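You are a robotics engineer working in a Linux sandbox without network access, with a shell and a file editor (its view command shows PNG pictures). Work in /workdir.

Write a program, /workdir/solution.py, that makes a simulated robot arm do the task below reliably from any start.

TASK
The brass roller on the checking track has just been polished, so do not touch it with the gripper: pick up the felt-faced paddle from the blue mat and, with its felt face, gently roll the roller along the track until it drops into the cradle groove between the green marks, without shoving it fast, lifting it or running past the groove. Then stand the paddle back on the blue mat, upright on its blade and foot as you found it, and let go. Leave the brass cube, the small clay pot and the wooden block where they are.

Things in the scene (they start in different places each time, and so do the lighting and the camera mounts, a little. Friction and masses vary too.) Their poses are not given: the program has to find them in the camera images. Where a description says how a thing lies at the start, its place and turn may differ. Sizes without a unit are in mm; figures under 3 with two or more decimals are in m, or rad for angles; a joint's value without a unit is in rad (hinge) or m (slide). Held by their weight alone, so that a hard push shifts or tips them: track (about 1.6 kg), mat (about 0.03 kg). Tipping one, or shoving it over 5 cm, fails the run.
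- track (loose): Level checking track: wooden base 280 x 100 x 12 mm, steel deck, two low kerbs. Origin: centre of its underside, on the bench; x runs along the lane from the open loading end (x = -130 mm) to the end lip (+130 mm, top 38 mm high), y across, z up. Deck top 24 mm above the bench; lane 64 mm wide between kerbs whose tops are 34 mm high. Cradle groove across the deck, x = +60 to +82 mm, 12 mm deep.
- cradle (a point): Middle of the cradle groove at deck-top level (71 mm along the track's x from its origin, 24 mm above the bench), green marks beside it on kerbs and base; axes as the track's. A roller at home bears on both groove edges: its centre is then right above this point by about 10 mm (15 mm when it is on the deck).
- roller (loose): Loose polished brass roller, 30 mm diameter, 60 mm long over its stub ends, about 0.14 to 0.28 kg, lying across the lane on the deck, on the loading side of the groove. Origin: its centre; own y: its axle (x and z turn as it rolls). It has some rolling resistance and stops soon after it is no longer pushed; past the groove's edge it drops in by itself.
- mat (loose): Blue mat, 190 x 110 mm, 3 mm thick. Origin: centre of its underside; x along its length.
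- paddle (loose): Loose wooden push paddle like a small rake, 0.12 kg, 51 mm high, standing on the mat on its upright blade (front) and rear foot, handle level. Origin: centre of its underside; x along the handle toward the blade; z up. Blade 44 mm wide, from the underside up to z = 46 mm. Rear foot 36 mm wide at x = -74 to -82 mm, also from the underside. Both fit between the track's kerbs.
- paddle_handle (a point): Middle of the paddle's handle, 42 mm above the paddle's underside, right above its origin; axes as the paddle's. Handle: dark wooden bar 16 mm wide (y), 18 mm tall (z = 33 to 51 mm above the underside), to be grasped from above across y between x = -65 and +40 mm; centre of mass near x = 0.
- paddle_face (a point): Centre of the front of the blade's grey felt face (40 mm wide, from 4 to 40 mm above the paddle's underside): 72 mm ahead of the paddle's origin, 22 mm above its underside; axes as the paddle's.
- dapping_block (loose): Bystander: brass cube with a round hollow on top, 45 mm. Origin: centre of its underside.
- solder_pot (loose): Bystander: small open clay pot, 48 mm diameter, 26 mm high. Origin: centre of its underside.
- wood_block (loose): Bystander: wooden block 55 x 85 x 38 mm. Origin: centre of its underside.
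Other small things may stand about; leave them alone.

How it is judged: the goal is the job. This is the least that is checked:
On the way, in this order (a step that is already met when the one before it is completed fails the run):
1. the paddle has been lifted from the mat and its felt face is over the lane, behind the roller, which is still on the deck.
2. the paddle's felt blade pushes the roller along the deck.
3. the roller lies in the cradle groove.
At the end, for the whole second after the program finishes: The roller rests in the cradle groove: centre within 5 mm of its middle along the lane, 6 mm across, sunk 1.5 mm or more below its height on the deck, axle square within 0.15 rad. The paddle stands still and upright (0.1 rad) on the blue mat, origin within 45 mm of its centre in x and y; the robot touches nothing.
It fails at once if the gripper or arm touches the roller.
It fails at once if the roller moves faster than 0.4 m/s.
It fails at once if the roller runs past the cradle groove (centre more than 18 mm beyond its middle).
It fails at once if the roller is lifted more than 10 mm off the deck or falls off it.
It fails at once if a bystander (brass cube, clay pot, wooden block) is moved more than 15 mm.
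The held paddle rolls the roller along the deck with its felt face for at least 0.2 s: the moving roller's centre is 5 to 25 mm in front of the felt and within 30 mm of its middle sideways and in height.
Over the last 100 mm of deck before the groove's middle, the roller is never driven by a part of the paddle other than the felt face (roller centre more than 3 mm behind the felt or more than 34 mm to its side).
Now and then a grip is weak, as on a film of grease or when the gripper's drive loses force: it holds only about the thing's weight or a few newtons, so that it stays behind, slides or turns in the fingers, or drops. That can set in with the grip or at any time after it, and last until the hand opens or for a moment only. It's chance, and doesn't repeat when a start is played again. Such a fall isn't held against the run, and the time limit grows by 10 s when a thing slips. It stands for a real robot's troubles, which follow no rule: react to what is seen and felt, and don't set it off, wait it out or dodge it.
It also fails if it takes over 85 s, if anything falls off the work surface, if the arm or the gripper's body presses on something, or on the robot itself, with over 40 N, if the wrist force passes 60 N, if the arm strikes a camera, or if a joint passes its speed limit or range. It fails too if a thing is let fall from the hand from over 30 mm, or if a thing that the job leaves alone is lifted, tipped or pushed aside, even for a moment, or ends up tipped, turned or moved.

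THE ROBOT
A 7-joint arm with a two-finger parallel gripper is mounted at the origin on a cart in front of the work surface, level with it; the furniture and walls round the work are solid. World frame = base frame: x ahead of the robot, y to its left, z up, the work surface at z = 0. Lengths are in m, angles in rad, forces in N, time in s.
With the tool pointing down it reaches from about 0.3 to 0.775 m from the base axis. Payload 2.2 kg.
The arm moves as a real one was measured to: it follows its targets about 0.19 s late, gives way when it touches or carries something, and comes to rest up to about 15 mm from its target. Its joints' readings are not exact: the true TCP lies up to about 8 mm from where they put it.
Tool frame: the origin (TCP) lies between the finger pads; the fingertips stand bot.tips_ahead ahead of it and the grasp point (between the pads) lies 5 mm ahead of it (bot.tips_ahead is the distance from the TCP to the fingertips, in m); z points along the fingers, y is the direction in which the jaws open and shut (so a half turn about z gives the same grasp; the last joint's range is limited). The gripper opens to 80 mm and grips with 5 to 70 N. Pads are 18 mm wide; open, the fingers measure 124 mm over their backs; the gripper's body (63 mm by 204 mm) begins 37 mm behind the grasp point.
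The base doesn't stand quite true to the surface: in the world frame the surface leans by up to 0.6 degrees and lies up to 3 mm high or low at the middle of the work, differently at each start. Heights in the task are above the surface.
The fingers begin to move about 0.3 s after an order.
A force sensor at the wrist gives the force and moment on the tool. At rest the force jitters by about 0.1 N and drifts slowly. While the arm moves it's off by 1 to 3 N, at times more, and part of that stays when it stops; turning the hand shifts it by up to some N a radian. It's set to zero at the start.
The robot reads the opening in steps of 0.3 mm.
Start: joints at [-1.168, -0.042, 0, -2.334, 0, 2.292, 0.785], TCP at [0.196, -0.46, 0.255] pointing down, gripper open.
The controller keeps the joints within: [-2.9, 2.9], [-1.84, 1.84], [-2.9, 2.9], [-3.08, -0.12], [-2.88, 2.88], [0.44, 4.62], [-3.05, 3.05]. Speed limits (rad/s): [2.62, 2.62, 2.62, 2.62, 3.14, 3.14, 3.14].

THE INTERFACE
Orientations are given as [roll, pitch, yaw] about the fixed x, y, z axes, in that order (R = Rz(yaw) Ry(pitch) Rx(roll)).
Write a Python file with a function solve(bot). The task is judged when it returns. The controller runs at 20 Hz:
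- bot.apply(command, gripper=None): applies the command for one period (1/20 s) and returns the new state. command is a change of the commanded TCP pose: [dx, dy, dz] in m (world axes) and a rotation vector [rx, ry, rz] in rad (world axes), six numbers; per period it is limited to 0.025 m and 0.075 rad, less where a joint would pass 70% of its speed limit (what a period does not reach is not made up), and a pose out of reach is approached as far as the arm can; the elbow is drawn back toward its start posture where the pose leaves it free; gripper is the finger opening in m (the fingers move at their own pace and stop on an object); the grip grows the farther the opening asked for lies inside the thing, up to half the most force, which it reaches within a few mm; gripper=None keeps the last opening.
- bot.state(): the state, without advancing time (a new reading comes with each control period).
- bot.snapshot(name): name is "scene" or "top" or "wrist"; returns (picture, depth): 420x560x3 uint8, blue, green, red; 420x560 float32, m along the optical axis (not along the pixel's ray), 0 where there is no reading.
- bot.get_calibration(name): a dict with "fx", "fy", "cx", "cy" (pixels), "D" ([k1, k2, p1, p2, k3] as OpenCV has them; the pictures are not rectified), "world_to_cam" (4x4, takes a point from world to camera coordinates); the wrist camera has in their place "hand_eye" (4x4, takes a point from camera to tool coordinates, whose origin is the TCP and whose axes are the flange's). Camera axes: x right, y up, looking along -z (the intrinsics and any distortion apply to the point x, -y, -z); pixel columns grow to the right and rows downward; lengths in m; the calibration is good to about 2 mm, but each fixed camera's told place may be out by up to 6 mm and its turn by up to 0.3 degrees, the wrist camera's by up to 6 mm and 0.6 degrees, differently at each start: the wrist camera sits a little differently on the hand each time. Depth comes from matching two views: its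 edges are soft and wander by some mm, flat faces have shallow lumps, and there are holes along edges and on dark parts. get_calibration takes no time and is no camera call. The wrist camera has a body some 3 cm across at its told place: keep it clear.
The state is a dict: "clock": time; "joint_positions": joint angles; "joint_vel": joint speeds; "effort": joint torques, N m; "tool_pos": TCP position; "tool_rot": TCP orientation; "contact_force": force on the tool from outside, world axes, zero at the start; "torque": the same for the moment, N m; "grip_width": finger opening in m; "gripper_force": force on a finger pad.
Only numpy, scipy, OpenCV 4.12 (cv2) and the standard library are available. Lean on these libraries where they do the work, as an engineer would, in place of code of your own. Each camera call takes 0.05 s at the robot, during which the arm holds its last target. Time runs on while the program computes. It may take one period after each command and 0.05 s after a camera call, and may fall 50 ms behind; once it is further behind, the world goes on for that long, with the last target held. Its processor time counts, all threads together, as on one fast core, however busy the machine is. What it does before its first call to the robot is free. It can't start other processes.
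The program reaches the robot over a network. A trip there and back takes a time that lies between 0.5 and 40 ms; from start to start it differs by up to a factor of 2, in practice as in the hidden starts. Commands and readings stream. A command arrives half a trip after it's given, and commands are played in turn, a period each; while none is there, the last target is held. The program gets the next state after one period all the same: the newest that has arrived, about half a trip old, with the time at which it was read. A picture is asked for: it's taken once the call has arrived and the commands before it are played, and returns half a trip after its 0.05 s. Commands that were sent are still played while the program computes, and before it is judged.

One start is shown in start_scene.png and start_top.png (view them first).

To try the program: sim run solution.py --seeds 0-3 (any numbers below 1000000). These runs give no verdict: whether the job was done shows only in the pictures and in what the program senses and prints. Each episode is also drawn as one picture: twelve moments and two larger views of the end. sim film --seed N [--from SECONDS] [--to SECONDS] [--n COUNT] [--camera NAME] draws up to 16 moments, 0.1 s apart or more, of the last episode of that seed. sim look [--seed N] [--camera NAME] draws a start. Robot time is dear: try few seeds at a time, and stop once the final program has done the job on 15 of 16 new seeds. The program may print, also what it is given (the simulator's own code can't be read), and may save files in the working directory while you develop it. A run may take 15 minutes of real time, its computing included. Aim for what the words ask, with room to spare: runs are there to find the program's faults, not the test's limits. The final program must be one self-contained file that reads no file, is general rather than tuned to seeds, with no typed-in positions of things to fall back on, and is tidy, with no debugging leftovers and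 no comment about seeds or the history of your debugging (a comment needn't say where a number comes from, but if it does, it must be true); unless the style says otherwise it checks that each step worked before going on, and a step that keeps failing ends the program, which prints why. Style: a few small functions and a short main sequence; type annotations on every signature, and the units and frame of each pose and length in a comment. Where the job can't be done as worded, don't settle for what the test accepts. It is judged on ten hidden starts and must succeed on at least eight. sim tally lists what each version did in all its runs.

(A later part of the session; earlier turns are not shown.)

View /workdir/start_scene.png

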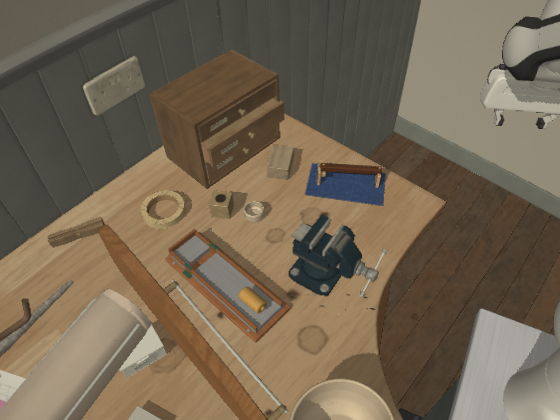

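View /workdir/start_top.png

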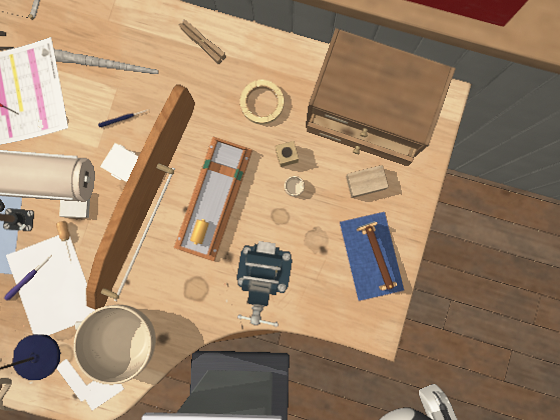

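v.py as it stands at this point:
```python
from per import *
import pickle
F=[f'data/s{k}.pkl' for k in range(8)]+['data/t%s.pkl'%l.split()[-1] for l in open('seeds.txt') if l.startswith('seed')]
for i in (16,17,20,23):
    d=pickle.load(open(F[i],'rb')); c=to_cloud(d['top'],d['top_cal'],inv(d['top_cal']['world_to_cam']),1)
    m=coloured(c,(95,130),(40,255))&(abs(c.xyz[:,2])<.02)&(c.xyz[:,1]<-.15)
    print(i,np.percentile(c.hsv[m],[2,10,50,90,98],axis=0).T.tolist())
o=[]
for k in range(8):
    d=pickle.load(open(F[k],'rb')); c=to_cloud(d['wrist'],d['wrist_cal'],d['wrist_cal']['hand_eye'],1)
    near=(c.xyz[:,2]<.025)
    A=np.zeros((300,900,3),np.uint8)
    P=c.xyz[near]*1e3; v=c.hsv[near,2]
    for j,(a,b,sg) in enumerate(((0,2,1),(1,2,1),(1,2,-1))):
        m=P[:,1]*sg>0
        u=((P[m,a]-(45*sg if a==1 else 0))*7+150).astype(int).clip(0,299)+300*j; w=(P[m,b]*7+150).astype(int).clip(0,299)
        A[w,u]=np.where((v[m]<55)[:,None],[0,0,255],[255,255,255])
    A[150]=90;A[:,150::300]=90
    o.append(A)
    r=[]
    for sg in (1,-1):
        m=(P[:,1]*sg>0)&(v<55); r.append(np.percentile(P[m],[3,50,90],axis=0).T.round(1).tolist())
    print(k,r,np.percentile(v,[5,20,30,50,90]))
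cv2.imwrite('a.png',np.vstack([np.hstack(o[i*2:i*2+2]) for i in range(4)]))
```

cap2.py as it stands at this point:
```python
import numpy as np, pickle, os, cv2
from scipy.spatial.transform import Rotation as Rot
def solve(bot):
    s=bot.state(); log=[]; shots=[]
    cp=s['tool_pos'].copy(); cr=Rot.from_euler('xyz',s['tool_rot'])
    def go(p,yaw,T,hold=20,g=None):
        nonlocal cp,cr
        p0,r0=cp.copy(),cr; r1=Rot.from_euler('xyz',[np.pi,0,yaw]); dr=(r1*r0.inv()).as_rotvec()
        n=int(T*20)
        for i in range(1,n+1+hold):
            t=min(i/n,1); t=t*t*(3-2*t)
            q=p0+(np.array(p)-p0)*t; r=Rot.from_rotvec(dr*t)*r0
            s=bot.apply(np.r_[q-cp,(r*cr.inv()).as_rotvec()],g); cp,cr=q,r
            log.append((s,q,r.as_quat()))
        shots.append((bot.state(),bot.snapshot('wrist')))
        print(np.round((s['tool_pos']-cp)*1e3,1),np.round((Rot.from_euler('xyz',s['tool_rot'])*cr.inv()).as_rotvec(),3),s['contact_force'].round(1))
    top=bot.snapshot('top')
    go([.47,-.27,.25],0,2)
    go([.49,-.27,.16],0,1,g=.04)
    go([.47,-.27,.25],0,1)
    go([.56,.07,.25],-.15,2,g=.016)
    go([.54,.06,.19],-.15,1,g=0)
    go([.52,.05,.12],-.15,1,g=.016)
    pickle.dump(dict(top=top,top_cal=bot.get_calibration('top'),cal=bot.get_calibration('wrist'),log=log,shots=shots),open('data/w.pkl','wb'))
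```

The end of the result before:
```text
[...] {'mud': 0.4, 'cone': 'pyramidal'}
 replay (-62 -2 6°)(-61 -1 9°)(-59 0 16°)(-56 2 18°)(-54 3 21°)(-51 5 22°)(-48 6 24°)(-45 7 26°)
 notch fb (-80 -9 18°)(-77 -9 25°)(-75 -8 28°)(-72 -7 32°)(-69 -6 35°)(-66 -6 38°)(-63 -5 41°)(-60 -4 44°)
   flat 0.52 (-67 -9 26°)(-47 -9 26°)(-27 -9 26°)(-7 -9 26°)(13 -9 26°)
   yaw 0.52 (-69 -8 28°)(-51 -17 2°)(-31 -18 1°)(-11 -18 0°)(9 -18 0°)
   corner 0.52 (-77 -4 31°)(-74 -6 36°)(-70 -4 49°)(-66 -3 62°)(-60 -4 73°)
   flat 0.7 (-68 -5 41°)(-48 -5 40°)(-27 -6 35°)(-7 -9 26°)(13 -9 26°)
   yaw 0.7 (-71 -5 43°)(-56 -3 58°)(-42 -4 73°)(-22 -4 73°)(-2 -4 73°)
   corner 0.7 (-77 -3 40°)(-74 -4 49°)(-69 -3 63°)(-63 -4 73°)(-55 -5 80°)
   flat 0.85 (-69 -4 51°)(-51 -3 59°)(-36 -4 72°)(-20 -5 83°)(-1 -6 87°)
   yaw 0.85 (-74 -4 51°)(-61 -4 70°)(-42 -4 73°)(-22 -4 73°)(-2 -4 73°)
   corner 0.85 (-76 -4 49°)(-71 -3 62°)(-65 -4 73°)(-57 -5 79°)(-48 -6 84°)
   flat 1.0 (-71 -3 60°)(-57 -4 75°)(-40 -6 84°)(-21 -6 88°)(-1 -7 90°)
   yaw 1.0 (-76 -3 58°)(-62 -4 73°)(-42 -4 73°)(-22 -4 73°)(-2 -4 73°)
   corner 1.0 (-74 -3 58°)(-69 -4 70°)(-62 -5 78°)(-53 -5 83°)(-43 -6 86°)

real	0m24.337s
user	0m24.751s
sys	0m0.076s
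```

```bash
cd /workdir; cat > solution.py <<'E'
"""Roll the brass roller into the cradle groove with the felt paddle, then stand the paddle back.

Lengths are in m, angles in rad, forces in N, times in s. A pose is a 4x4 matrix that takes points
from a thing's own frame to the frame named in its comment. "World" is the base frame as the joint
readings give it. The track, mat and paddle frames are those of the task; the roller's x is its axle.

A roller that lies along the lane cannot roll along it, so it is first turned with the felt: eased
back toward the loading end to make room, then pushed off-centre on its end face.
"""
from __future__ import annotations

from dataclasses import dataclass
from functools import lru_cache
from typing import Any, Callable, Iterable, NamedTuple

import cv2
import numpy as np
from numpy.linalg import inv, norm
from scipy.optimize import least_squares
from scipy.spatial.transform import Rotation

cv2.setNumThreads(1)
Array = np.ndarray

# Track frame, m.
DECK_Z, KERB_Z, LANE_Y, KERB_Y, CRADLE_X = .024, .034, .032, .036, .071
TURN_FROM_X, TURN_TO_X = -.088, -.037  # where the roller is turned: short of the last 100 mm
# Roller frame, m: radius, half the body's length, half the length over the stubs.
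ROLLER_R, BODY_X, STUB_X = .015, .025, .030
# Paddle frame, m; boxes are [lowest corner, highest corner].
FELT_X, FELT_Y, BLADE_Y, HANDLE_Z = .072, .020, .022, .042
PADDLE = np.array([[[-.082, -.008, .033], [.066, .008, .051]],  # handle
                   [[.063, -.022, .000], [.069, .022, .046]],  # blade
                   [[.069, -.020, .004], [.072, .020, .040]],  # felt
                   [[.051, -.015, .010], [.063, .015, .036]],  # block behind the blade
                   [[-.082, -.018, .000], [-.074, .018, .036]]])  # foot
# Tool frame, m.
HAND = np.array([[[-.032, -.102, -.125], [.032, .102, -.032]],  # gripper body
                 [[.053, .000, -.100], [.094, .040, -.060]]])  # wrist camera
PAD_FRONT_X, PAD_TOP_Z = .009, -.0045
OPEN, HANDLE_GONE = .046, .010  # finger openings, m
CARRY_Z, SURVEY_Z = .195, .27  # world heights, m: the carried paddle's underside, the looking TCP
ROOM = .012  # wanted between the hand and the furniture, m
LEANS = (0., .08, -.08, .16, -.16, .24, -.24, .32, -.32)  # sideways tilts of the hand to try, rad
ROLLABLE = .92  # from this angle between axle and lane, rad, a flat push squares the roller
# OpenCV HSV ranges.
BLUE, GREEN = ((103, 35, 30), (130, 255, 255)), ((45, 70, 30), (90, 255, 255))
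BRASS, BROWN = ((14, 110, 30), (35, 255, 255)), ((2, 70, 15), (14, 255, 200))
STEEL = ((0, 0, 30), (180, 65, 255))


class Failed(Exception):
    """A step cannot be done; the text says why."""


class Slipped(Exception):
    """The paddle has moved in the fingers or left them."""


# ---------------------------------------------------------------- geometry

def pose(x: float = 0, y: float = 0, z: float = 0,
         roll: float = 0, pitch: float = 0, yaw: float = 0) -> Array:
    t = np.eye(4)
    t[:3, :3] = Rotation.from_euler("xyz", [roll, pitch, yaw]).as_matrix()
    t[:3, 3] = x, y, z
    return t


DOWN = pose(roll=np.pi)  # the tool pointing down, its camera toward +x
# Tool in the paddle frame: over the centre of mass, leaning back so the camera sees past the felt.
GRASP = pose(.003, 0, HANDLE_Z, pitch=-.2) @ pose(z=.005) @ DOWN


def moved(t: Array, xyz: Array) -> Array:
    """Points given in frame t, in t's parent frame."""
    return xyz @ t[:3, :3].T + t[:3, 3]


def local(t: Array, xyz: Array) -> Array:
    """Points given in t's parent frame, in frame t."""
    return (xyz - t[:3, 3]) @ t[:3, :3]


def yaw_of(t: Array) -> float:
    return float(np.arctan2(t[1, 0], t[0, 0]))


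def difference(a: Array, b: Array) -> Array:
    """Shift (m) and rotation vector (rad) from pose b to pose a, in their parent frame's axes."""
    return np.r_[a[:3, 3] - b[:3, 3], Rotation.from_matrix(a[:3, :3] @ b[:3, :3].T).as_rotvec()]


def within(a: Array, b: Array, distance: float, angle: float) -> bool:
    d = difference(a, b)
    return bool(norm(d[:3]) < distance and norm(d[3:]) < angle)


def box_distance(xyz: Array, boxes: Array = PADDLE) -> Array:
    """Signed distance (m) from each point to the nearest box."""
    q = abs(xyz[:, None] - boxes.mean(1)) - (boxes[:, 1] - boxes[:, 0]) / 2
    return (norm(np.maximum(q, 0), axis=2) + np.minimum(q.max(2), 0)).min(1)


def thin(xyz: Array, count: int) -> Array:
    return xyz[np.random.default_rng(0).choice(len(xyz), min(count, len(xyz)), replace=False)]


def clusters(xyz: Array, cell: float) -> list[Array]:
    """Groups of points that touch on an x-y grid of `cell` m, largest first."""
    if not len(xyz):
        return []
    ij = ((xyz[:, :2] - xyz[:, :2].min(0)) / cell).astype(int)
    grid = np.zeros(ij.max(0) + 1, np.uint8)
    grid[tuple(ij.T)] = 1
    count, labels = cv2.connectedComponents(grid)
    label = labels[tuple(ij.T)]
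    return sorted((xyz[label == k] for k in range(1, count)), key=len, reverse=True)


def rectangle(xyz: Array) -> tuple[Array, float, float]:
    """Pose (x along the long side), length and width (m) of the points' outline from above."""
    centre, (a, b), angle = cv2.minAreaRect(xyz[:, :2].astype(np.float32))
    return pose(*centre, np.median(xyz[:, 2]), yaw=np.radians(angle + 90 * (b > a))), max(a, b), min(a, b)


def fit(xyz: Array, distance: Callable[[Array], Array], start: Array,
        axes: list[int]) -> tuple[Array, float]:
    """Pose near `start` that puts the points on a surface, and the share of them within 2 mm of it.

    `axes` picks which of x, y, z, roll, pitch and yaw may change.
    """
    p, free = local(start, xyz), np.eye(6)[axes]
    unit = np.array([1, 1, 1, 20, 20, 20])[axes]
    result = least_squares(lambda v: np.r_[distance(local(pose(*v @ free), p)), .2 * v / unit],
                           np.zeros(len(axes)), loss="cauchy", f_scale=.0015, x_scale=.002 * unit,
                           max_nfev=12, ftol=2e-3)
    return start @ pose(*result.x @ free), float(np.mean(abs(result.fun[:len(p)]) < .002))


def roomiest(options: Iterable[tuple[Any, list[Array]]], obstacles: Array) -> Any:
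    """The first option whose tool poses keep the hand ROOM from the obstacle points, else the best."""
    best, most = None, -np.inf
    for option, tools in options:
        room = min(np.sort(box_distance(local(t, obstacles), HAND))[:3].max() for t in tools)
        if room >= ROOM:
            return option
        if room > most:
            best, most = option, room
    if most < 0:
        raise Failed("there is no room for the hand")
    return best


# ---------------------------------------------------------------- vision

class Cloud(NamedTuple):
    xyz: Array  # points, m, world
    hsv: Array  # their colours
    eye: Array  # the camera's place, m, world

    def coloured(self, limits: tuple[tuple[int, ...], ...]) -> Array:
        return cv2.inRange(self.hsv[None], *limits)[0] > 0 if len(self.hsv) else np.zeros(0, bool)

    def part(self, keep: Array) -> Cloud:
        return Cloud(self.xyz[keep], self.hsv[keep], self.eye)

    def inside(self, frame: Array, low: list[float], high: list[float]) -> Cloud:
        """The part within a box (m) in `frame`, a world pose."""
        return self.part(cv2.inRange(local(frame, self.xyz)[None], np.array(low), np.array(high))[0] > 0)

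    def obstacles(self, frame: Array) -> Array:
        """Raised points round `frame` (a world pose on the bench), one per 4 mm cell; m, world."""
        xyz = self.inside(frame, [-.28, -.22, .04], [.28, .22, .22]).xyz
        return xyz[np.unique(np.round(xyz / .004) @ [1e6, 1e3, 1], return_index=True)[1]]


@lru_cache
def pixel_rays(fx: float, fy: float, cx: float, cy: float, lens: tuple[float, ...], step: int) -> Array:
    """Camera-frame point at 1 m depth for every `step`th pixel."""
    grid = np.dstack(np.meshgrid(np.arange(0., 560, step), np.arange(0., 420, step))).reshape(-1, 1, 2)
    n = cv2.undistortPoints(grid, np.array([[fx, 0, cx], [0, fy, cy], [0, 0, 1]]), np.array(lens))[:, 0]
    return np.c_[n[:, 0], -n[:, 1], -np.ones(len(n))]


def to_cloud(shot: tuple[Array, Array], cal: dict[str, Any], camera: Array, step: int) -> Cloud:
    """Coloured points of a snapshot, in the parent frame of the pose `camera`."""
    depth = cv2.medianBlur(shot[1], 3)[::step, ::step].ravel()
    hsv = cv2.cvtColor(shot[0][::step, ::step].copy(), cv2.COLOR_BGR2HSV).reshape(-1, 3)
    rays = pixel_rays(cal["fx"], cal["fy"], cal["cx"], cal["cy"], tuple(cal["D"]), step)
    return Cloud(moved(camera, rays * depth[:, None]), hsv, camera[:3, 3]).part(depth > 0)


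def commonest(values: Array) -> float:
    """The mode of some lengths, m."""
    counts, edges = np.histogram(values, np.arange(values.min(), values.max() + .0012, .0006))
    return float(np.median(values[abs(values - edges[counts.argmax()] - .0003) < .0012]))


def mount_error(xyz: Array) -> Array:
    """Tool-frame shift that brings the finger pads, as seen in the tool frame, to their true place."""
    fingers = xyz[(abs(xyz[:, 2]) < .016) & (abs(xyz[:, 0]) < .025)]
    top = commonest(fingers[:, 2])
    x, y, _ = fingers[fingers[:, 2] > top + .002].T
    return pose(PAD_FRONT_X - commonest(x), -(commonest(y[y > 0]) + commonest(y[y < 0])) / 2, PAD_TOP_Z - top)


def find_mat(cloud: Cloud) -> Array | None:
    """World pose of the middle of the mat's top, x away from the robot."""
    for blob in clusters(cloud.xyz[cloud.coloured(BLUE) & (abs(cloud.xyz[:, 2]) < .025)], .006)[:6]:
        mat, length, width = rectangle(blob)
        if abs(length - .19) < .025 and abs(width - .11) < .025:
            return mat if mat[:2, 0] @ mat[:2, 3] > 0 else mat @ pose(yaw=np.pi)
    return None


def find_track(cloud: Cloud) -> Array | None:
    """Rough world pose of the track: the pair of green marks that has the steel deck between them."""
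    low = cloud.part((cloud.xyz[:, 2] > 0) & (cloud.xyz[:, 2] < .05))
    marks = [blob.mean(0) for blob in clusters(low.xyz[low.coloured(GREEN)], .008)[:8] if len(blob) > 5]
    steel = low.part(low.coloured(STEEL) & (low.xyz[:, 2] > .01))
    cradles = [pose(*(a + b)[:2] / 2, yaw=np.arctan2(b[0] - a[0], a[1] - b[1]))
               for a in marks for b in marks if .06 < norm(a - b) < .105]
    decks = [local(c, steel.inside(c, [-.21, -.045, 0], [.07, .045, .05]).xyz) for c in cradles]
    if not decks or max(map(len, decks)) < 300:
        return None
    cradle, deck = max(zip(cradles, decks), key=lambda pair: len(pair[1]))
    slope, offset = np.polyfit(deck[:, 0], deck[:, 1], 1)
    return cradle @ pose(0, offset, np.median(deck[:, 2]) - DECK_Z, yaw=np.arctan(slope)) @ pose(-CRADLE_X)


def refine_track(cloud: Cloud, track: Array) -> Array:
    """The track's world pose, corrected by what a close view shows of deck, kerbs and green marks."""
    cloud = cloud.inside(track, [-.125, -.06, .008], [.12, .06, .05])
    p = local(track, cloud.xyz)
    deck = cloud.coloured(STEEL) & (abs(p[:, 1]) < .028)
    if deck.sum() < 300:
        return track
    deck &= abs(p[:, 2] - np.median(p[deck, 2])) < .005
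    track, _ = fit(thin(cloud.xyz[deck], 300), lambda q: q[:, 2] - DECK_Z, track, [2, 3, 4])
    for gate in (.016, .006):
        x, y, z = local(track, cloud.xyz).T
        error = y - KERB_Y * np.sign(y)
        kerb = (abs(z - KERB_Z) < .0012) & (abs(error) < gate)
        if kerb.sum() > 150 and np.ptp(x[kerb]) > .05:
            slope, offset = np.polyfit(x[kerb], error[kerb], 1)
            track = track @ pose(y=offset, yaw=slope)
    x, _, z = local(track, cloud.xyz).T
    green = x[cloud.coloured(GREEN) & (abs(z - KERB_Z) < .002)]
    if len(green) > 30:
        first, last = np.percentile(green, [3, 97])
        if last - first > .0195:
            track = track @ pose((first + last) / 2 - CRADLE_X)
    return track


def find_roller(cloud: Cloud, track: Array, paddle: Array | None = None) -> Array | None:
    """The roller's pose in the track frame, yaw -0.6 to 2.5; `track` and `paddle` are world poses."""
    cloud = cloud.inside(track, [-.13, -.034, KERB_Z + .004], [.125, .034, .06])
    xyz = cloud.xyz[cloud.coloured(BRASS)]
    if paddle is not None:  # the blade is as yellow as brass: drop what is seen on it or along its edges
        p, eye = local(paddle, xyz), local(paddle, cloud.eye)
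        sights = [p + (eye - p) * np.maximum((z - p[:, 2:]) / (eye[2] - p[:, 2:]), 0) for z in (.01, .03, .045)]
        xyz = xyz[np.min([box_distance(s, PADDLE[[0, 1, 3]]) for s in sights], axis=0) > .002]
    blobs = clusters(local(track, xyz), .003)
    if not blobs or len(blobs[0]) < 100:
        return None
    top = np.percentile(blobs[0][:, 2], 95)
    upper = blobs[0][blobs[0][:, 2] > top - .010]
    x, y, _ = upper[upper[:, 2] > top - .002].mean(0)
    tube, points = (lambda q: np.hypot(q[:, 1], q[:, 2]) - ROLLER_R), thin(upper, 250)
    start = min((pose(x, y, top - ROLLER_R, yaw=a) for a in np.arange(0, np.pi, .2)),
                key=lambda t: abs(tube(local(t, points))).mean())
    roller, share = fit(points, tube, start, [1, 2, 5])
    first, last = np.percentile(local(roller, upper)[:, 0], [.5, 99.5])
    middle = (first + last) / 2
    if paddle is not None and last - first < 2 * BODY_X - .004:  # the far end is out of view
        middle = first + BODY_X if local(track @ roller, paddle[:3, 3])[0] < 0 else last - BODY_X
    yaw = (yaw_of(roller) + .6) % np.pi - .6
    return pose(*moved(roller, np.array([middle, 0, 0])), yaw=yaw) if share > .7 else None


def fit_paddle(cloud: Cloud, guess: Array, axes: list[int]) -> tuple[Array, float]:
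    """The paddle's world pose near `guess`, and the share of the points there that fit it."""
    xyz = cloud.inside(guess, [-.09, -.028, .033], [.078, .028, .066]).xyz
    if len(xyz) < 150:
        return guess, 0.
    wide = abs(local(guess, xyz)[:, 1]) > .011
    return fit(np.r_[thin(xyz[wide], 200), thin(xyz[~wide], 250)], box_distance, guess, axes)


def find_paddle(cloud: Cloud) -> Array | None:
    """World pose of the paddle where it stands, from its dark handle."""
    raised = cloud.coloured(BROWN) & (cloud.xyz[:, 2] > .04) & (cloud.xyz[:, 2] < .11)
    fits = []
    for blob in clusters(cloud.xyz[raised], .004)[:8]:
        handle, length, width = rectangle(blob)
        if .12 < length < .19 and width < .05:
            x, _, z = local(handle, blob).T
            slope, height = np.polyfit(x, z, 1)
            top = handle @ pose(z=height, pitch=-np.arctan(slope))
            fits += [fit_paddle(cloud, top @ pose(yaw=a) @ pose(.007, 0, -.05), [0, 1, 2, 4, 5]) for a in (0, np.pi)]
    paddle, share = max(fits, key=lambda pair: pair[1], default=(None, 0))
    return paddle if share > .7 else None


# ---------------------------------------------------------------- the arm

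def coordinates(tool: Array) -> Array:
    """A world tool pose as x, y, z, roll, pitch, yaw of tool @ DOWN, the yaw in the last joint's range."""
    roll, pitch, yaw = Rotation.from_matrix((tool @ DOWN)[:3, :3]).as_euler("xyz")
    middle = np.arctan2(tool[1, 3], tool[0, 3]) + np.pi / 4
    return np.r_[tool[:3, 3], roll, pitch, middle + np.clip((yaw - middle + np.pi) % (2 * np.pi) - np.pi, -3, 3)]


class Arm:
    """Moves the tool between world poses, steadily taking out the arm's resting error."""

    def __init__(self, bot: Any) -> None:
        self.bot, self.state = bot, bot.state()
        self.aims = [self.tool] * 4  # the latest targets: the arm is due at the oldest
        self.holding = False
        self.cal = bot.get_calibration("wrist")
        seen = to_cloud(bot.snapshot("wrist"), self.cal, self.cal["hand_eye"], 2)
        self.camera = mount_error(seen.xyz) @ self.cal["hand_eye"]  # tool frame

    @property
    def tool(self) -> Array:
        return pose(*self.state["tool_pos"], *self.state["tool_rot"])

    @property
    def aim(self) -> Array:
        return self.aims[-1]

    def tick(self, aim: Array, opening: float | None = None, gain: float = .12) -> None:
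        """One control period toward a world tool pose."""
        trim = gain * difference(self.aims[0], self.tool) * within(aim, self.aims[0], .016, .06)
        self.state = self.bot.apply(difference(aim, self.aim) + trim, opening)
        self.aims = self.aims[1:] + [aim]
        if self.holding and self.state["grip_width"] < HANDLE_GONE:
            raise Slipped("the paddle left the fingers")
        if norm(self.state["contact_force"]) > 25:
            raise Failed("the arm has met something solid")

    def follow(self, goal: Array, shares: Array) -> None:
        """Pass through the given shares of the way to a world tool pose, one per period."""
        a, b = coordinates(self.aim), coordinates(goal)
        for share in shares:
            self.tick(pose(*(a + (b - a) * share)) @ DOWN)

    def move(self, goal: Array, speed: float = .25) -> None:
        """Go smoothly to a world tool pose at a mean `speed`, m/s."""
        way = coordinates(goal) - coordinates(self.aim)
        ticks = int(20 * max(norm(way[:3]) / speed, norm(way[3:]) / .9)) + 6
        self.follow(goal, (1 - np.cos(np.linspace(0, np.pi, ticks + 1)[1:])) / 2)

    def settle(self, distance: float = .0015) -> None:
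        """Wait, for a second at most, until the arm is within `distance` m of its target."""
        for count in range(20):
            self.tick(self.aim)
            if count >= 3 and within(self.tool, self.aim, distance, 10 * distance):
                break

    def fly(self, goal: Array, height: float) -> None:
        """Go to a world tool pose by way of the world TCP height `height` m."""
        if self.aim[2, 3] < height - .01:
            self.move(pose(z=height - self.aim[2, 3]) @ self.aim)
        self.move(pose(z=max(height - goal[2, 3], 0)) @ goal)
        if goal[2, 3] < height:
            self.move(goal, .2)
        self.settle(.004)

    def fingers(self, opening: float) -> None:
        """Set the finger opening, m, and wait until the fingers stand still."""
        self.holding = False
        for count in range(40):
            before = self.state["grip_width"]
            self.tick(self.aim, opening, gain=0)
            if count >= 11 and abs(self.state["grip_width"] - before) < .0002:
                break

    def look(self) -> Cloud:
        shot = self.bot.snapshot("wrist")
        self.state = self.bot.state()
        return to_cloud(shot, self.cal, self.tool @ self.camera, 2)

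    def survey(self, place: Array) -> Cloud:
        """Look down on a world pose from high above."""
        self.fly(pose(*place[:2, 3], SURVEY_Z, yaw=yaw_of(place)) @ pose(0, .02, pitch=-.2) @ DOWN, SURVEY_Z - .05)
        return self.look()


# ---------------------------------------------------------------- the job

@dataclass
class Scene:
    mat: Array  # world pose of the middle of its top
    surveyed: Array  # the track's world pose as seen from high above
    track: Array  # the same as last seen from close by
    roller: Array  # pose in the track frame
    by_track: Array  # obstacle points, m, track frame
    by_mat: Array  # obstacle points, m, world
    paddle: Array  # world pose where it was last seen
    grip: Array  # the paddle's pose in the tool frame when it was picked up
    held: Array  # the same as last seen
    heading: float | None = None  # the paddle's yaw in the mat frame as it was found, to a half turn


def need(found: Array | None, name: str) -> Array:
    if found is None:
        raise Failed(f"cannot find {name}")
    return found


def survey_scene(arm: Arm) -> Scene:
    """Find the mat and the track from overhead, then the roller from above the track."""
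    cal = arm.bot.get_calibration("top")
    top = to_cloud(arm.bot.snapshot("top"), cal, inv(cal["world_to_cam"]), 1)
    mat, rough = need(find_mat(top), "the blue mat"), need(find_track(top), "the track")
    arm.tick(arm.aim, OPEN)
    close = arm.survey(rough)
    track = refine_track(close, refine_track(close, rough))
    by_track = np.r_[local(rough, top.obstacles(rough)), local(track, close.obstacles(track))]
    roller = need(find_roller(close, track), "the roller")
    return Scene(mat, track, track, roller, by_track, top.obstacles(mat), mat, inv(GRASP), inv(GRASP))


def leaning(paddle: Array, lean: float) -> Array:
    """World tool pose that holds a standing paddle (world pose) tipped by `lean` over its lower edge."""
    edge = -BLADE_Y * np.sign(lean)
    return paddle @ pose(y=edge, roll=lean) @ pose(y=-edge)


def check_grip(arm: Arm, scene: Scene, cloud: Cloud) -> None:
    """Measure where the paddle is in the fingers; raise Slipped if it has moved since the pick-up."""
    ahead = cloud.part(local(arm.tool, cloud.xyz)[:, 0] > PAD_FRONT_X + .005)
    paddle, share = fit_paddle(ahead, arm.tool @ scene.held, [0, 1, 2, 4])
    if share < .7:
        raise Slipped("the paddle is not where it was held")
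    scene.paddle, scene.held = paddle, inv(arm.tool) @ paddle
    if not within(scene.held @ GRASP, scene.grip @ GRASP, .005, .08):
        raise Slipped("the paddle moved in the fingers")


def pick_up(arm: Arm, scene: Scene) -> None:
    """Find the paddle where it was last seen, grasp its handle and lift it a little."""
    place = pose(*scene.paddle[:2, 3], yaw=yaw_of(scene.mat))
    cloud = arm.survey(place)
    scene.paddle = need(find_paddle(cloud), "the paddle standing upright")
    obstacles, mat = cloud.obstacles(place), find_mat(cloud)
    if mat is not None and norm(mat[:2, 3] - place[:2, 3]) < .06:
        scene.mat, scene.by_mat = mat, obstacles
    if scene.heading is None:
        scene.heading = np.pi * round(yaw_of(inv(scene.mat) @ scene.paddle) / np.pi)
    lean = roomiest(((a, [pose(z=z) @ leaning(scene.paddle, a) @ GRASP for z in (0, .03)]) for a in LEANS), obstacles)
    arm.fly(pose(z=.035) @ leaning(scene.paddle, lean) @ GRASP, CARRY_Z)
    paddle, share = fit_paddle(arm.look().inside(arm.tool, [.014, -.1, 0], [.2, .1, .2]), scene.paddle, [0, 1, 2, 5])
    if share > .7:
        scene.paddle = paddle
    arm.move(leaning(scene.paddle, lean) @ GRASP, .07)
    arm.settle()
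    arm.fingers(0)
    if arm.state["grip_width"] < HANDLE_GONE or arm.state["gripper_force"] < 15:
        raise Slipped("the fingers have no firm hold")
    arm.holding, scene.grip, scene.held = True, inv(GRASP), inv(GRASP)
    arm.move(pose(z=.015) @ arm.aim, .06)
    arm.settle(.004)
    check_grip(arm, scene, arm.look())
    scene.grip = scene.held


def watch(arm: Arm, scene: Scene) -> None:
    """Update the grip, the track and the roller from one wrist picture."""
    cloud = arm.look()
    check_grip(arm, scene, cloud)
    scene.track = refine_track(cloud, scene.track)
    roller = find_roller(cloud, scene.track, scene.paddle)
    if roller is not None:
        scene.roller = roller


def tool_for(scene: Scene, felt: Array) -> Array:
    """World tool pose that puts the blade's underside below the felt's middle at `felt` (track frame)."""
    return scene.track @ felt @ pose(-FELT_X) @ inv(scene.held)


def felt_of(scene: Scene, tool: Array) -> Array:
    """The inverse of tool_for."""
    return inv(scene.track) @ tool @ scene.held @ pose(FELT_X)


def lean_for(scene: Scene, path: Callable[[float], list[Array]]) -> float:
    """The least lean at which the hand has room along path(lean), felt poses in the track frame."""
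    return roomiest(((a, [inv(scene.track) @ tool_for(scene, f) for f in path(a)]) for a in LEANS), scene.by_track)


def reach(roller: Array) -> tuple[float, float]:
    """How far the roller (pose in the track frame) reaches from its centre along and across the lane, m."""
    c, s = abs(roller[:2, 0])
    return max(BODY_X * c + ROLLER_R * s, STUB_X * c + .005 * s), BODY_X * s + (ROLLER_R - .001) * c


def lower_blade(arm: Arm, scene: Scene, start: Callable[[], Array]) -> None:
    """Hover over start(), a felt pose in the track frame, look again, and go down to it."""
    hover = pose(z=.034)
    if within(felt_of(scene, arm.aim), start(), .09, 1):
        arm.move(tool_for(scene, hover @ start()), .1)
        arm.settle(.004)
    else:
        scene.track = scene.surveyed
        arm.fly(tool_for(scene, hover @ start()), CARRY_Z + GRASP[2, 3])
    watch(arm, scene)
    arm.move(tool_for(scene, pose(z=.012) @ start()), .08)
    arm.settle(.003)
    watch(arm, scene)
    arm.move(tool_for(scene, start()), .05)
    arm.settle()


def stroke(arm: Arm, scene: Scene, next_felt: Callable[[Array], Array | None], ticks: int) -> None:
    """Look and move by turns, `ticks` periods at a time, then draw the blade back and up.

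    next_felt takes the felt's pose and gives its next target (both in the track frame), or None when done.
    """
    for _ in range(60):
        watch(arm, scene)
        target = next_felt(felt_of(scene, arm.tool))
        if target is None:
            break
        arm.follow(tool_for(scene, target), np.arange(1, ticks + 1) / ticks)
    back = felt_of(scene, arm.aim) @ pose(-.008)
    arm.move(tool_for(scene, back), .06)
    watch(arm, scene)
    arm.move(tool_for(scene, pose(z=.03) @ back), .12)


def in_lane(x: float, y: float, lean: float, pitch: float = .03, yaw: float = 0) -> Array:
    """Felt pose in the track frame with the blade between the kerbs, just clear of the deck."""
    return pose(x, y, DECK_Z + .0045 + BLADE_Y * abs(lean), lean, pitch, yaw)


def roll_forward(arm: Arm, scene: Scene) -> None:
    """Roll the roller on with the flat of the felt: into the groove, or if too askew, to the right kerb."""
    last = CRADLE_X - ROLLER_R - .001  # the felt's farthest x, m, track frame

    def start() -> Array:
        return in_lane(scene.roller[0, 3] - reach(scene.roller)[0] - .010, 0, lean)

    def next_felt(felt: Array) -> Array | None:
        roller, aim = scene.roller, felt_of(scene, arm.aim)[0, 3]
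        askew = not ROLLABLE - .1 < yaw_of(roller) < np.pi - ROLLABLE
        if sunk(roller) or felt[0, 3] > last - .001 or askew and roller[1, 3] - reach(roller)[1] < .003 - LANE_Y:
            return None
        return in_lane(min(aim + (.003 if askew else .005 if aim > .03 else .009), last), 0, lean)

    lean = lean_for(scene, lambda a: [in_lane(x, 0, a) for x in np.linspace(scene.roller[0, 3] - .04, last, 4)])
    lower_blade(arm, scene, start)
    stroke(arm, scene, next_felt, 4)


def ease_back(arm: Arm, scene: Scene) -> None:
    """With the paddle turned round, slide the roller end first to the loading end, right of the middle."""
    def blade(x: float, y: float, tilt: float) -> Array:
        return in_lane(x, y, tilt, .2, np.pi) @ pose(z=-.001)  # nose down: the foot clears the end lip

    def start() -> Array:
        return blade(scene.roller[0, 3] + reach(scene.roller)[0] + .012, .005, lean)

    def next_felt(felt: Array) -> Array | None:
        x, y = felt_of(scene, arm.aim)[:2, 3]
        if scene.roller[0, 3] < TURN_FROM_X + .004 or x < TURN_FROM_X + .012:
            return None
        touching = felt[0, 3] - scene.roller[0, 3] < reach(scene.roller)[0] + .003
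        sideways = np.clip(.4 * (-.009 - scene.roller[1, 3]), -.0015, .0015) * touching
        step = np.clip((scene.roller[0, 3] - TURN_FROM_X) / 3, .003, .008)
        return blade(x - step, np.clip(y + sideways, -.006, .006), lean)

    xs = np.linspace(scene.roller[0, 3] + .045, TURN_FROM_X + STUB_X, 3)
    lean = lean_for(scene, lambda a: [blade(x, .005, a) for x in xs])
    lower_blade(arm, scene, start)
    stroke(arm, scene, next_felt, 4)


def turn_roller(arm: Arm, scene: Scene) -> None:
    """Turn the roller to the left by pushing its rear end face, right of the stub, with the felt's edge."""
    beside = -.0115  # where the felt's left edge bears: y, m, roller frame

    def blade(xy: Array, tilt: float) -> Array:
        lift = .0025 + max(-tilt, 0) * .03  # the blade overhangs the right kerb
        return pose(*xy[:2], KERB_Z + lift, tilt, .03) @ pose(y=-FELT_Y)

    def start() -> Array:
        face = moved(scene.roller, np.array([-BODY_X, beside, 0]))
        return blade(face - [.013, 0, 0], lean)

    def next_felt(felt: Array) -> Array | None:
        roller = scene.roller
        along, across, _ = local(roller, moved(felt, np.array([0, FELT_Y, .004])))
        at_kerb = roller[1, 3] + reach(roller)[1] > LANE_Y - .0005
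        missed = along > .004 - BODY_X and across < -ROLLER_R
        if yaw_of(roller) > ROLLABLE + .1 or roller[0, 3] > TURN_TO_X or at_kerb or missed:
            return None
        if along < -BODY_X - .002:
            return blade(moved(roller, np.array([min(along + .005, .001 - BODY_X), beside, 0])), lean)
        return blade(moved(roller, np.array([along + .003, beside - .002, 0])), lean)

    x = scene.roller[0, 3]
    lean = lean_for(scene, lambda a: [blade(np.array(xy), a) for xy in ((x - .04, -.02), (x + .02, -.03))])
    lower_blade(arm, scene, start)
    stroke(arm, scene, next_felt, 3)


def sunk(roller: Array) -> bool:
    """Whether the roller (pose in the track frame) has dropped into the groove."""
    return bool(roller[2, 3] < DECK_Z + ROLLER_R - .003 and abs(roller[0, 3] - CRADLE_X) < .008)


def bring_roller_home(arm: Arm, scene: Scene) -> None:
    """Choose stroke after stroke by how the roller lies, until it is in the groove."""
    for _ in range(8):
        roller, yaw = scene.roller, yaw_of(scene.roller)
        if sunk(roller):
            return
        if yaw > ROLLABLE - .05:
            roll_forward(arm, scene)
        elif roller[0, 3] + .036 * (ROLLABLE + .1 - yaw) > TURN_TO_X:
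            ease_back(arm, scene)
        elif yaw > .35 and roller[1, 3] + reach(roller)[1] > LANE_Y - .004:
            roll_forward(arm, scene)
        else:
            turn_roller(arm, scene)
    raise Failed("the roller does not reach the groove")


def stand_paddle(arm: Arm, scene: Scene) -> None:
    """Stand the paddle on the mat, as near its middle as leaves the hand room, and let go."""
    spots = [leaning(scene.mat @ pose(y=y, yaw=scene.heading) @ pose(.005), a)
             for a in LEANS for y in (0, .012, -.012, .025, -.025)]
    spot = roomiest(((s, [s @ inv(scene.held)]) for s in spots), scene.by_mat)
    arm.fly(pose(z=.02) @ spot @ inv(scene.held), CARRY_Z + GRASP[2, 3])
    check_grip(arm, scene, arm.look())
    set_down(arm, scene, spot)


def set_down(arm: Arm, scene: Scene, spot: Array) -> None:
    """Lower the paddle onto a world pose until the wrist feels the support, let go and rise."""
    arm.move(pose(z=.005) @ spot @ inv(scene.held), .05)
    arm.settle(.002)
    free = arm.state["contact_force"][2]
    for _ in range(24):
        arm.tick(pose(z=-.0005) @ arm.aim)
        if arm.state["contact_force"][2] - free > 2.5:
            break
    scene.paddle = spot
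    arm.fingers(OPEN)
    arm.move(pose(z=.05) @ arm.aim, .1)


def check_paddle(arm: Arm, scene: Scene) -> None:
    """Make sure that the paddle stands upright near the middle of the mat."""
    arm.move(pose(z=.08) @ arm.aim)
    arm.settle(.004)
    scene.paddle, share = fit_paddle(arm.look().inside(arm.tool, [-.3, -.3, .05], [.3, .3, .4]), scene.paddle, list(range(6)))
    on_mat = inv(scene.mat) @ scene.paddle
    if share < .7 or abs(on_mat[:2, 3]).max() > .04 or on_mat[2, 2] < np.cos(.1):
        raise Slipped("the paddle does not stand properly on the mat")


def let_go(arm: Arm, scene: Scene) -> None:
    arm.fingers(OPEN)


def solve(bot: Any) -> None:
    try:
        arm = Arm(bot)
        scene = survey_scene(arm)
        for _ in range(4):
            try:
                pick_up(arm, scene)
                bring_roller_home(arm, scene)
                stand_paddle(arm, scene)
                check_paddle(arm, scene)
                print("Done: the roller is in the cradle and the paddle stands on the mat.")
                return
            except Slipped as slip:
                print(f"Taking a new grip: {slip}.")
                let_go(arm, scene)
        raise Failed("the paddle keeps slipping")
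    except Failed as reason:
        print(f"Stopped: {reason}.")
E
cat > dbg.py <<'E'

# ---- development hooks
import time as _t, pickle as _pk, os as _os
def fmt(t): return ' '.join('%.1f'%v for v in np.r_[t[:3,3]*1e3, np.degrees(Rotation.from_matrix(t[:3,:3]).as_euler('xyz'))])
VERB=int(open('verb').read()); _A=[]; _S=[]
def _wrap(name):
    f=globals()[name]
    def g(arm,*a,**k):
        if not _A: _A.append(arm)
        t=arm.state['clock']
        try: return f(arm,*a,**k)
        finally:
            s=a[0] if a else None
            print('%s %.1f-%.1f'%(name,t,arm.state['clock']), ('roller %.1f %.1f %.1f %.1f'%(*(s.roller[:3,3]*1e3),np.degrees(yaw_of(s.roller)))+' | held '+fmt(inv(s.held)@DOWN)+' | onmat '+fmt(inv(s.mat)@s.paddle)+' q7 %.2f'%arm.state['joint_positions'][6]) if s else '')
    globals()[name]=g
for _n in 'survey_scene pick_up roll_forward ease_back turn_roller stand_paddle check_paddle let_go'.split(): _wrap(_n)
_w=watch
def watch(arm,s):
    t=_t.process_time(); old=s.roller; _w(arm,s); t=_t.process_time()-t
    if VERB:
        f=felt_of(s,arm.tool)
        print('  %.1f r %.1f %.1f %.1f %.1f%s felt %s cor %s F %s %dms'%(arm.state['clock'],*(s.roller[:3,3]*1e3),np.degrees(yaw_of(s.roller)),'?'*(old is s.roller),fmt(f),(local(s.roller,moved(f,np.array([0,.02,.004])))[:2]*1e3).round(1),arm.state['contact_force'].round(1),t*1e3))
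_r=roomiest
def roomiest(options,obs):
    options=list(options); o=_r(options,obs)
    i=[k for k,x in enumerate(options) if x[0] is o][0]
    rm=lambda k:min(np.sort(box_distance(local(t,obs),HAND))[2] for t in options[k][1])*1e3
    if i or VERB: print('  room option',i,'%.0f -> %.0f'%(rm(0),rm(i)))
    return o
_tc=to_cloud
def to_cloud(shot,cal,cam,step):
    _S.append((shot,cal,cam,step)); return _tc(shot,cal,cam,step)
_solve=solve
def solve(bot):
    try: _solve(bot)
    finally:
        k='%.5f'%abs(bot.get_calibration('top')['world_to_cam'][1,3]); print('key',k)
        _os.makedirs('data/r'+k,exist_ok=True)
        for i,x in enumerate(_S):
            if i<6 or i%4==0 or i>len(_S)-5: _pk.dump(x,open('data/r%s/%03d.pkl'%(k,i),'wb'))
E
cat > go.sh <<'E'
echo ${2:-0} > verb; cat solution.py dbg.py $3 > x.py; sim run x.py --seeds $1
E
cat > v.py <<'E'
from solution import *
import pickle,time
def fmt(t): return None if t is None else np.r_[t[:3,3]*1e3, np.degrees(Rotation.from_matrix(t[:3,:3]).as_euler('xyz'))].round(1).tolist()
F=[f'data/s{k}.pkl' for k in range(8)]+['data/t%s.pkl'%l.split()[-1] for l in open('seeds.txt') if l.startswith('seed')]
for i,f in enumerate(F):
    d=pickle.load(open(f,'rb')); t=time.time(); c=to_cloud(d['top'],d['top_cal'],inv(d['top_cal']['world_to_cam']),1)
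    print(i,fmt(find_mat(c)),fmt(find_track(c)),len(c.obstacles(find_track(c))),round(time.time()-t,2), fmt(mount_error(to_cloud(d['wrist'],d['wrist_cal'],d['wrist_cal']['hand_eye'],2).xyz))[:3] if i<8 else '')
d=pickle.load(open('data/w.pkl','rb'))
for s,sh in d['shots'][:3]:
    c=to_cloud(sh,d['cal'],pose(*s['tool_pos'],*s['tool_rot'])@d['cal']['hand_eye'],2); P=find_paddle(c); print(fmt(P),fmt(find_mat(c)))
    print([fit_paddle(c,P@pose(-.008)@pose(yaw=a)@pose(.008),[0,1,2,4,5])[1] for a in (0,np.pi)])
    q=c.inside(P,[-.1,-.03,.01],[.09,.03,.06]); p=local(P,q.xyz)*1e3
    print(np.percentile(q.hsv[(abs(p[:,1])<6)&(abs(p[:,0])<50)],[5,50,95],axis=0).T)
    m=(abs(p[:,1])>11)&(abs(p[:,1])<16)
    print([(x,int(np.percentile(p[m&(abs(p[:,0]-x)<1.5),2],70))) for x in range(-90,80,3) if (m&(abs(p[:,0]-x)<1.5)).sum()>5])
E
python3 v.py
```

```text
0 [456.8, -301.7, 1.2, 0.0, 0.0, 5.1] [630.3, 30.1, -1.6, 0.0, 0.0, -20.7] 6342 0.1 [2.8, 4.3, 1.6]
1 [493.7, -274.4, 7.5, 0.0, 0.0, -23.0] [638.0, 40.0, 5.3, 0.0, 0.0, -23.0] 6321 0.06 [3.3, -1.9, 2.8]
2 [490.7, -268.5, -3.5, 0.0, 0.0, 1.0] [539.9, 60.2, -5.3, 0.0, 0.0, -9.9] 6154 0.05 [-0.4, -0.2, 3.3]
3 [511.0, -253.7, 2.3, 0.0, 0.0, -15.9] [600.2, 28.6, 0.8, 0.0, 0.0, -21.0] 6028 0.05 [5.1, -0.3, -0.2]
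4 [484.0, -264.3, 2.6, 0.0, 0.0, -12.3] [616.0, 32.9, 2.0, 0.0, 0.0, -16.6] 6407 0.06 [-3.7, -1.2, -2.1]
5 [524.6, -313.3, 6.3, 0.0, 0.0, 16.6] [574.7, 39.5, 3.0, 0.0, 0.0, -14.3] 6219 0.06 [0.3, -1.6, 4.9]
6 [542.2, -242.9, 4.8, 0.0, 0.0, -1.8] [623.5, 69.9, 0.8, 0.0, 0.0, -21.4] 5650 0.06 [-0.8, -0.0, -3.6]
7 [429.0, -367.2, -4.0, 0.0, 0.0, -10.0] [581.7, 32.2, -0.8, 0.0, 0.0, -17.5] 6388 0.05 [0.1, 2.1, 2.1]
8 [505.6, -333.1, 11.1, 0.0, 0.0, -18.3] [602.3, 15.9, 8.4, 0.0, 0.0, -21.1] 6147 0.05 
9 [519.4, -299.1, 7.8, 0.0, 0.0, -20.1] [573.9, 45.7, 2.4, 0.0, 0.0, -5.4] 6114 0.05 
10 [457.1, -334.9, 2.2, 0.0, 0.0, -7.3] [630.5, 21.4, 1.7, 0.0, 0.0, -19.2] 6090 0.06 
11 [463.3, -240.2, 1.7, 0.0, 0.0, 0.5] [534.4, 64.4, -3.0, 0.0, 0.0, -21.9] 6261 0.05 
12 [464.4, -232.1, 2.4, 0.0, 0.0, 1.9] [548.8, 76.1, -0.8, 0.0, 0.0, -19.0] 6087 0.05 
13 [559.0, -317.4, 13.4, 0.0, 0.0, 14.3] [654.0, 8.5, 11.4, 0.0, 0.0, -16.9] 6428 0.06 
14 [440.3, -357.5, 9.6, 0.0, 0.0, -19.8] [577.6, 63.1, 6.3, 0.0, 0.0, -3.1] 6512 0.06 
15 [455.0, -283.1, -2.8, 0.0, 0.0, 15.8] [616.0, 53.3, -3.1, 0.0, 0.0, -22.0] 6205 0.04 
16 [519.2, -316.4, 13.0, 0.0, 0.0, 9.1] [621.9, 31.1, 7.0, 0.0, 0.0, -15.0] 6266 0.06 
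17 [469.9, -287.8, 0.9, 0.0, 0.0, 4.9] [651.8, 51.8, 0.8, 0.0, 0.0, -14.9] 5924 0.05 
18 [550.5, -230.3, 1.2, 0.0, 0.0, 10.8] [605.7, 18.8, -0.1, 0.0, 0.0, -21.2] 6473 0.06 
19 [459.2, -300.7, 1.1, 0.0, 0.0, -2.9] [566.8, 74.1, 0.9, 0.0, 0.0, -21.4] 5948 0.05 
20 [473.1, -291.8, 7.2, 0.0, 0.0, -10.3] [590.7, 45.0, 0.6, 0.0, 0.0, -11.1] 6081 0.06 
21 [533.5, -342.0, 6.1, 0.0, 0.0, 7.8] [608.0, 81.1, 4.0, 0.0, 0.0, -21.2] 5622 0.06 
22 [536.6, -306.0, 6.5, 0.0, 0.0, -21.0] [617.5, 37.6, 3.4, 0.0, 0.0, -7.9] 6256 0.05 
23 [456.3, -295.5, 1.3, 0.0, 0.0, -7.2] [563.8, 32.6, -2.2, 0.0, 0.0, -20.6] 6123 0.05 
[503.0, -260.0, 3.2, 0.0, -0.1, -13.9] [502.1, -268.6, 3.5, 0.0, 0.0, -16.1]
[0.9333333333333333, 0.6577777777777778]
[[ 10.   11.   12. ]
 [137.  144.  149.2]
 [101.  121.  132. ]]
[(-81, 39), (-78, 39), (-75, 33), (51, 34), (54, 35), (57, 35), (60, 36), (63, 42), (66, 46), (69, 45), (72, 38)]
[504.1, -256.6, 3.4, 0.0, -0.2, -13.7] [502.5, -264.5, 3.7, 0.0, 0.0, -15.8]
[0.9288888888888889, 0.6422222222222222]
[[ 10.   11.   12. ]
 [128.5 143.  149. ]
 [ 70.  128.  141. ]]
[(-81, 38), (-78, 39), (-75, 34), (-72, 22), (51, 32), (54, 36), (57, 36), (60, 36), (63, 44), (66, 46), (69, 44), (72, 38)]
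[502.9, -260.5, 3.0, -0.0, 0.0, -13.5] [501.8, -268.5, 3.4, 0.0, 0.0, -16.0]
[0.9220183486238532, 0.6926605504587156]
[[ 10.  11.  12.]
 [136. 143. 149.]
 [ 93. 120. 131.]]
[(-81, 37), (-78, 39), (-75, 35), (51, 28), (54, 35), (57, 35), (60, 36), (63, 38), (66, 46), (69, 45), (72, 37)]
```

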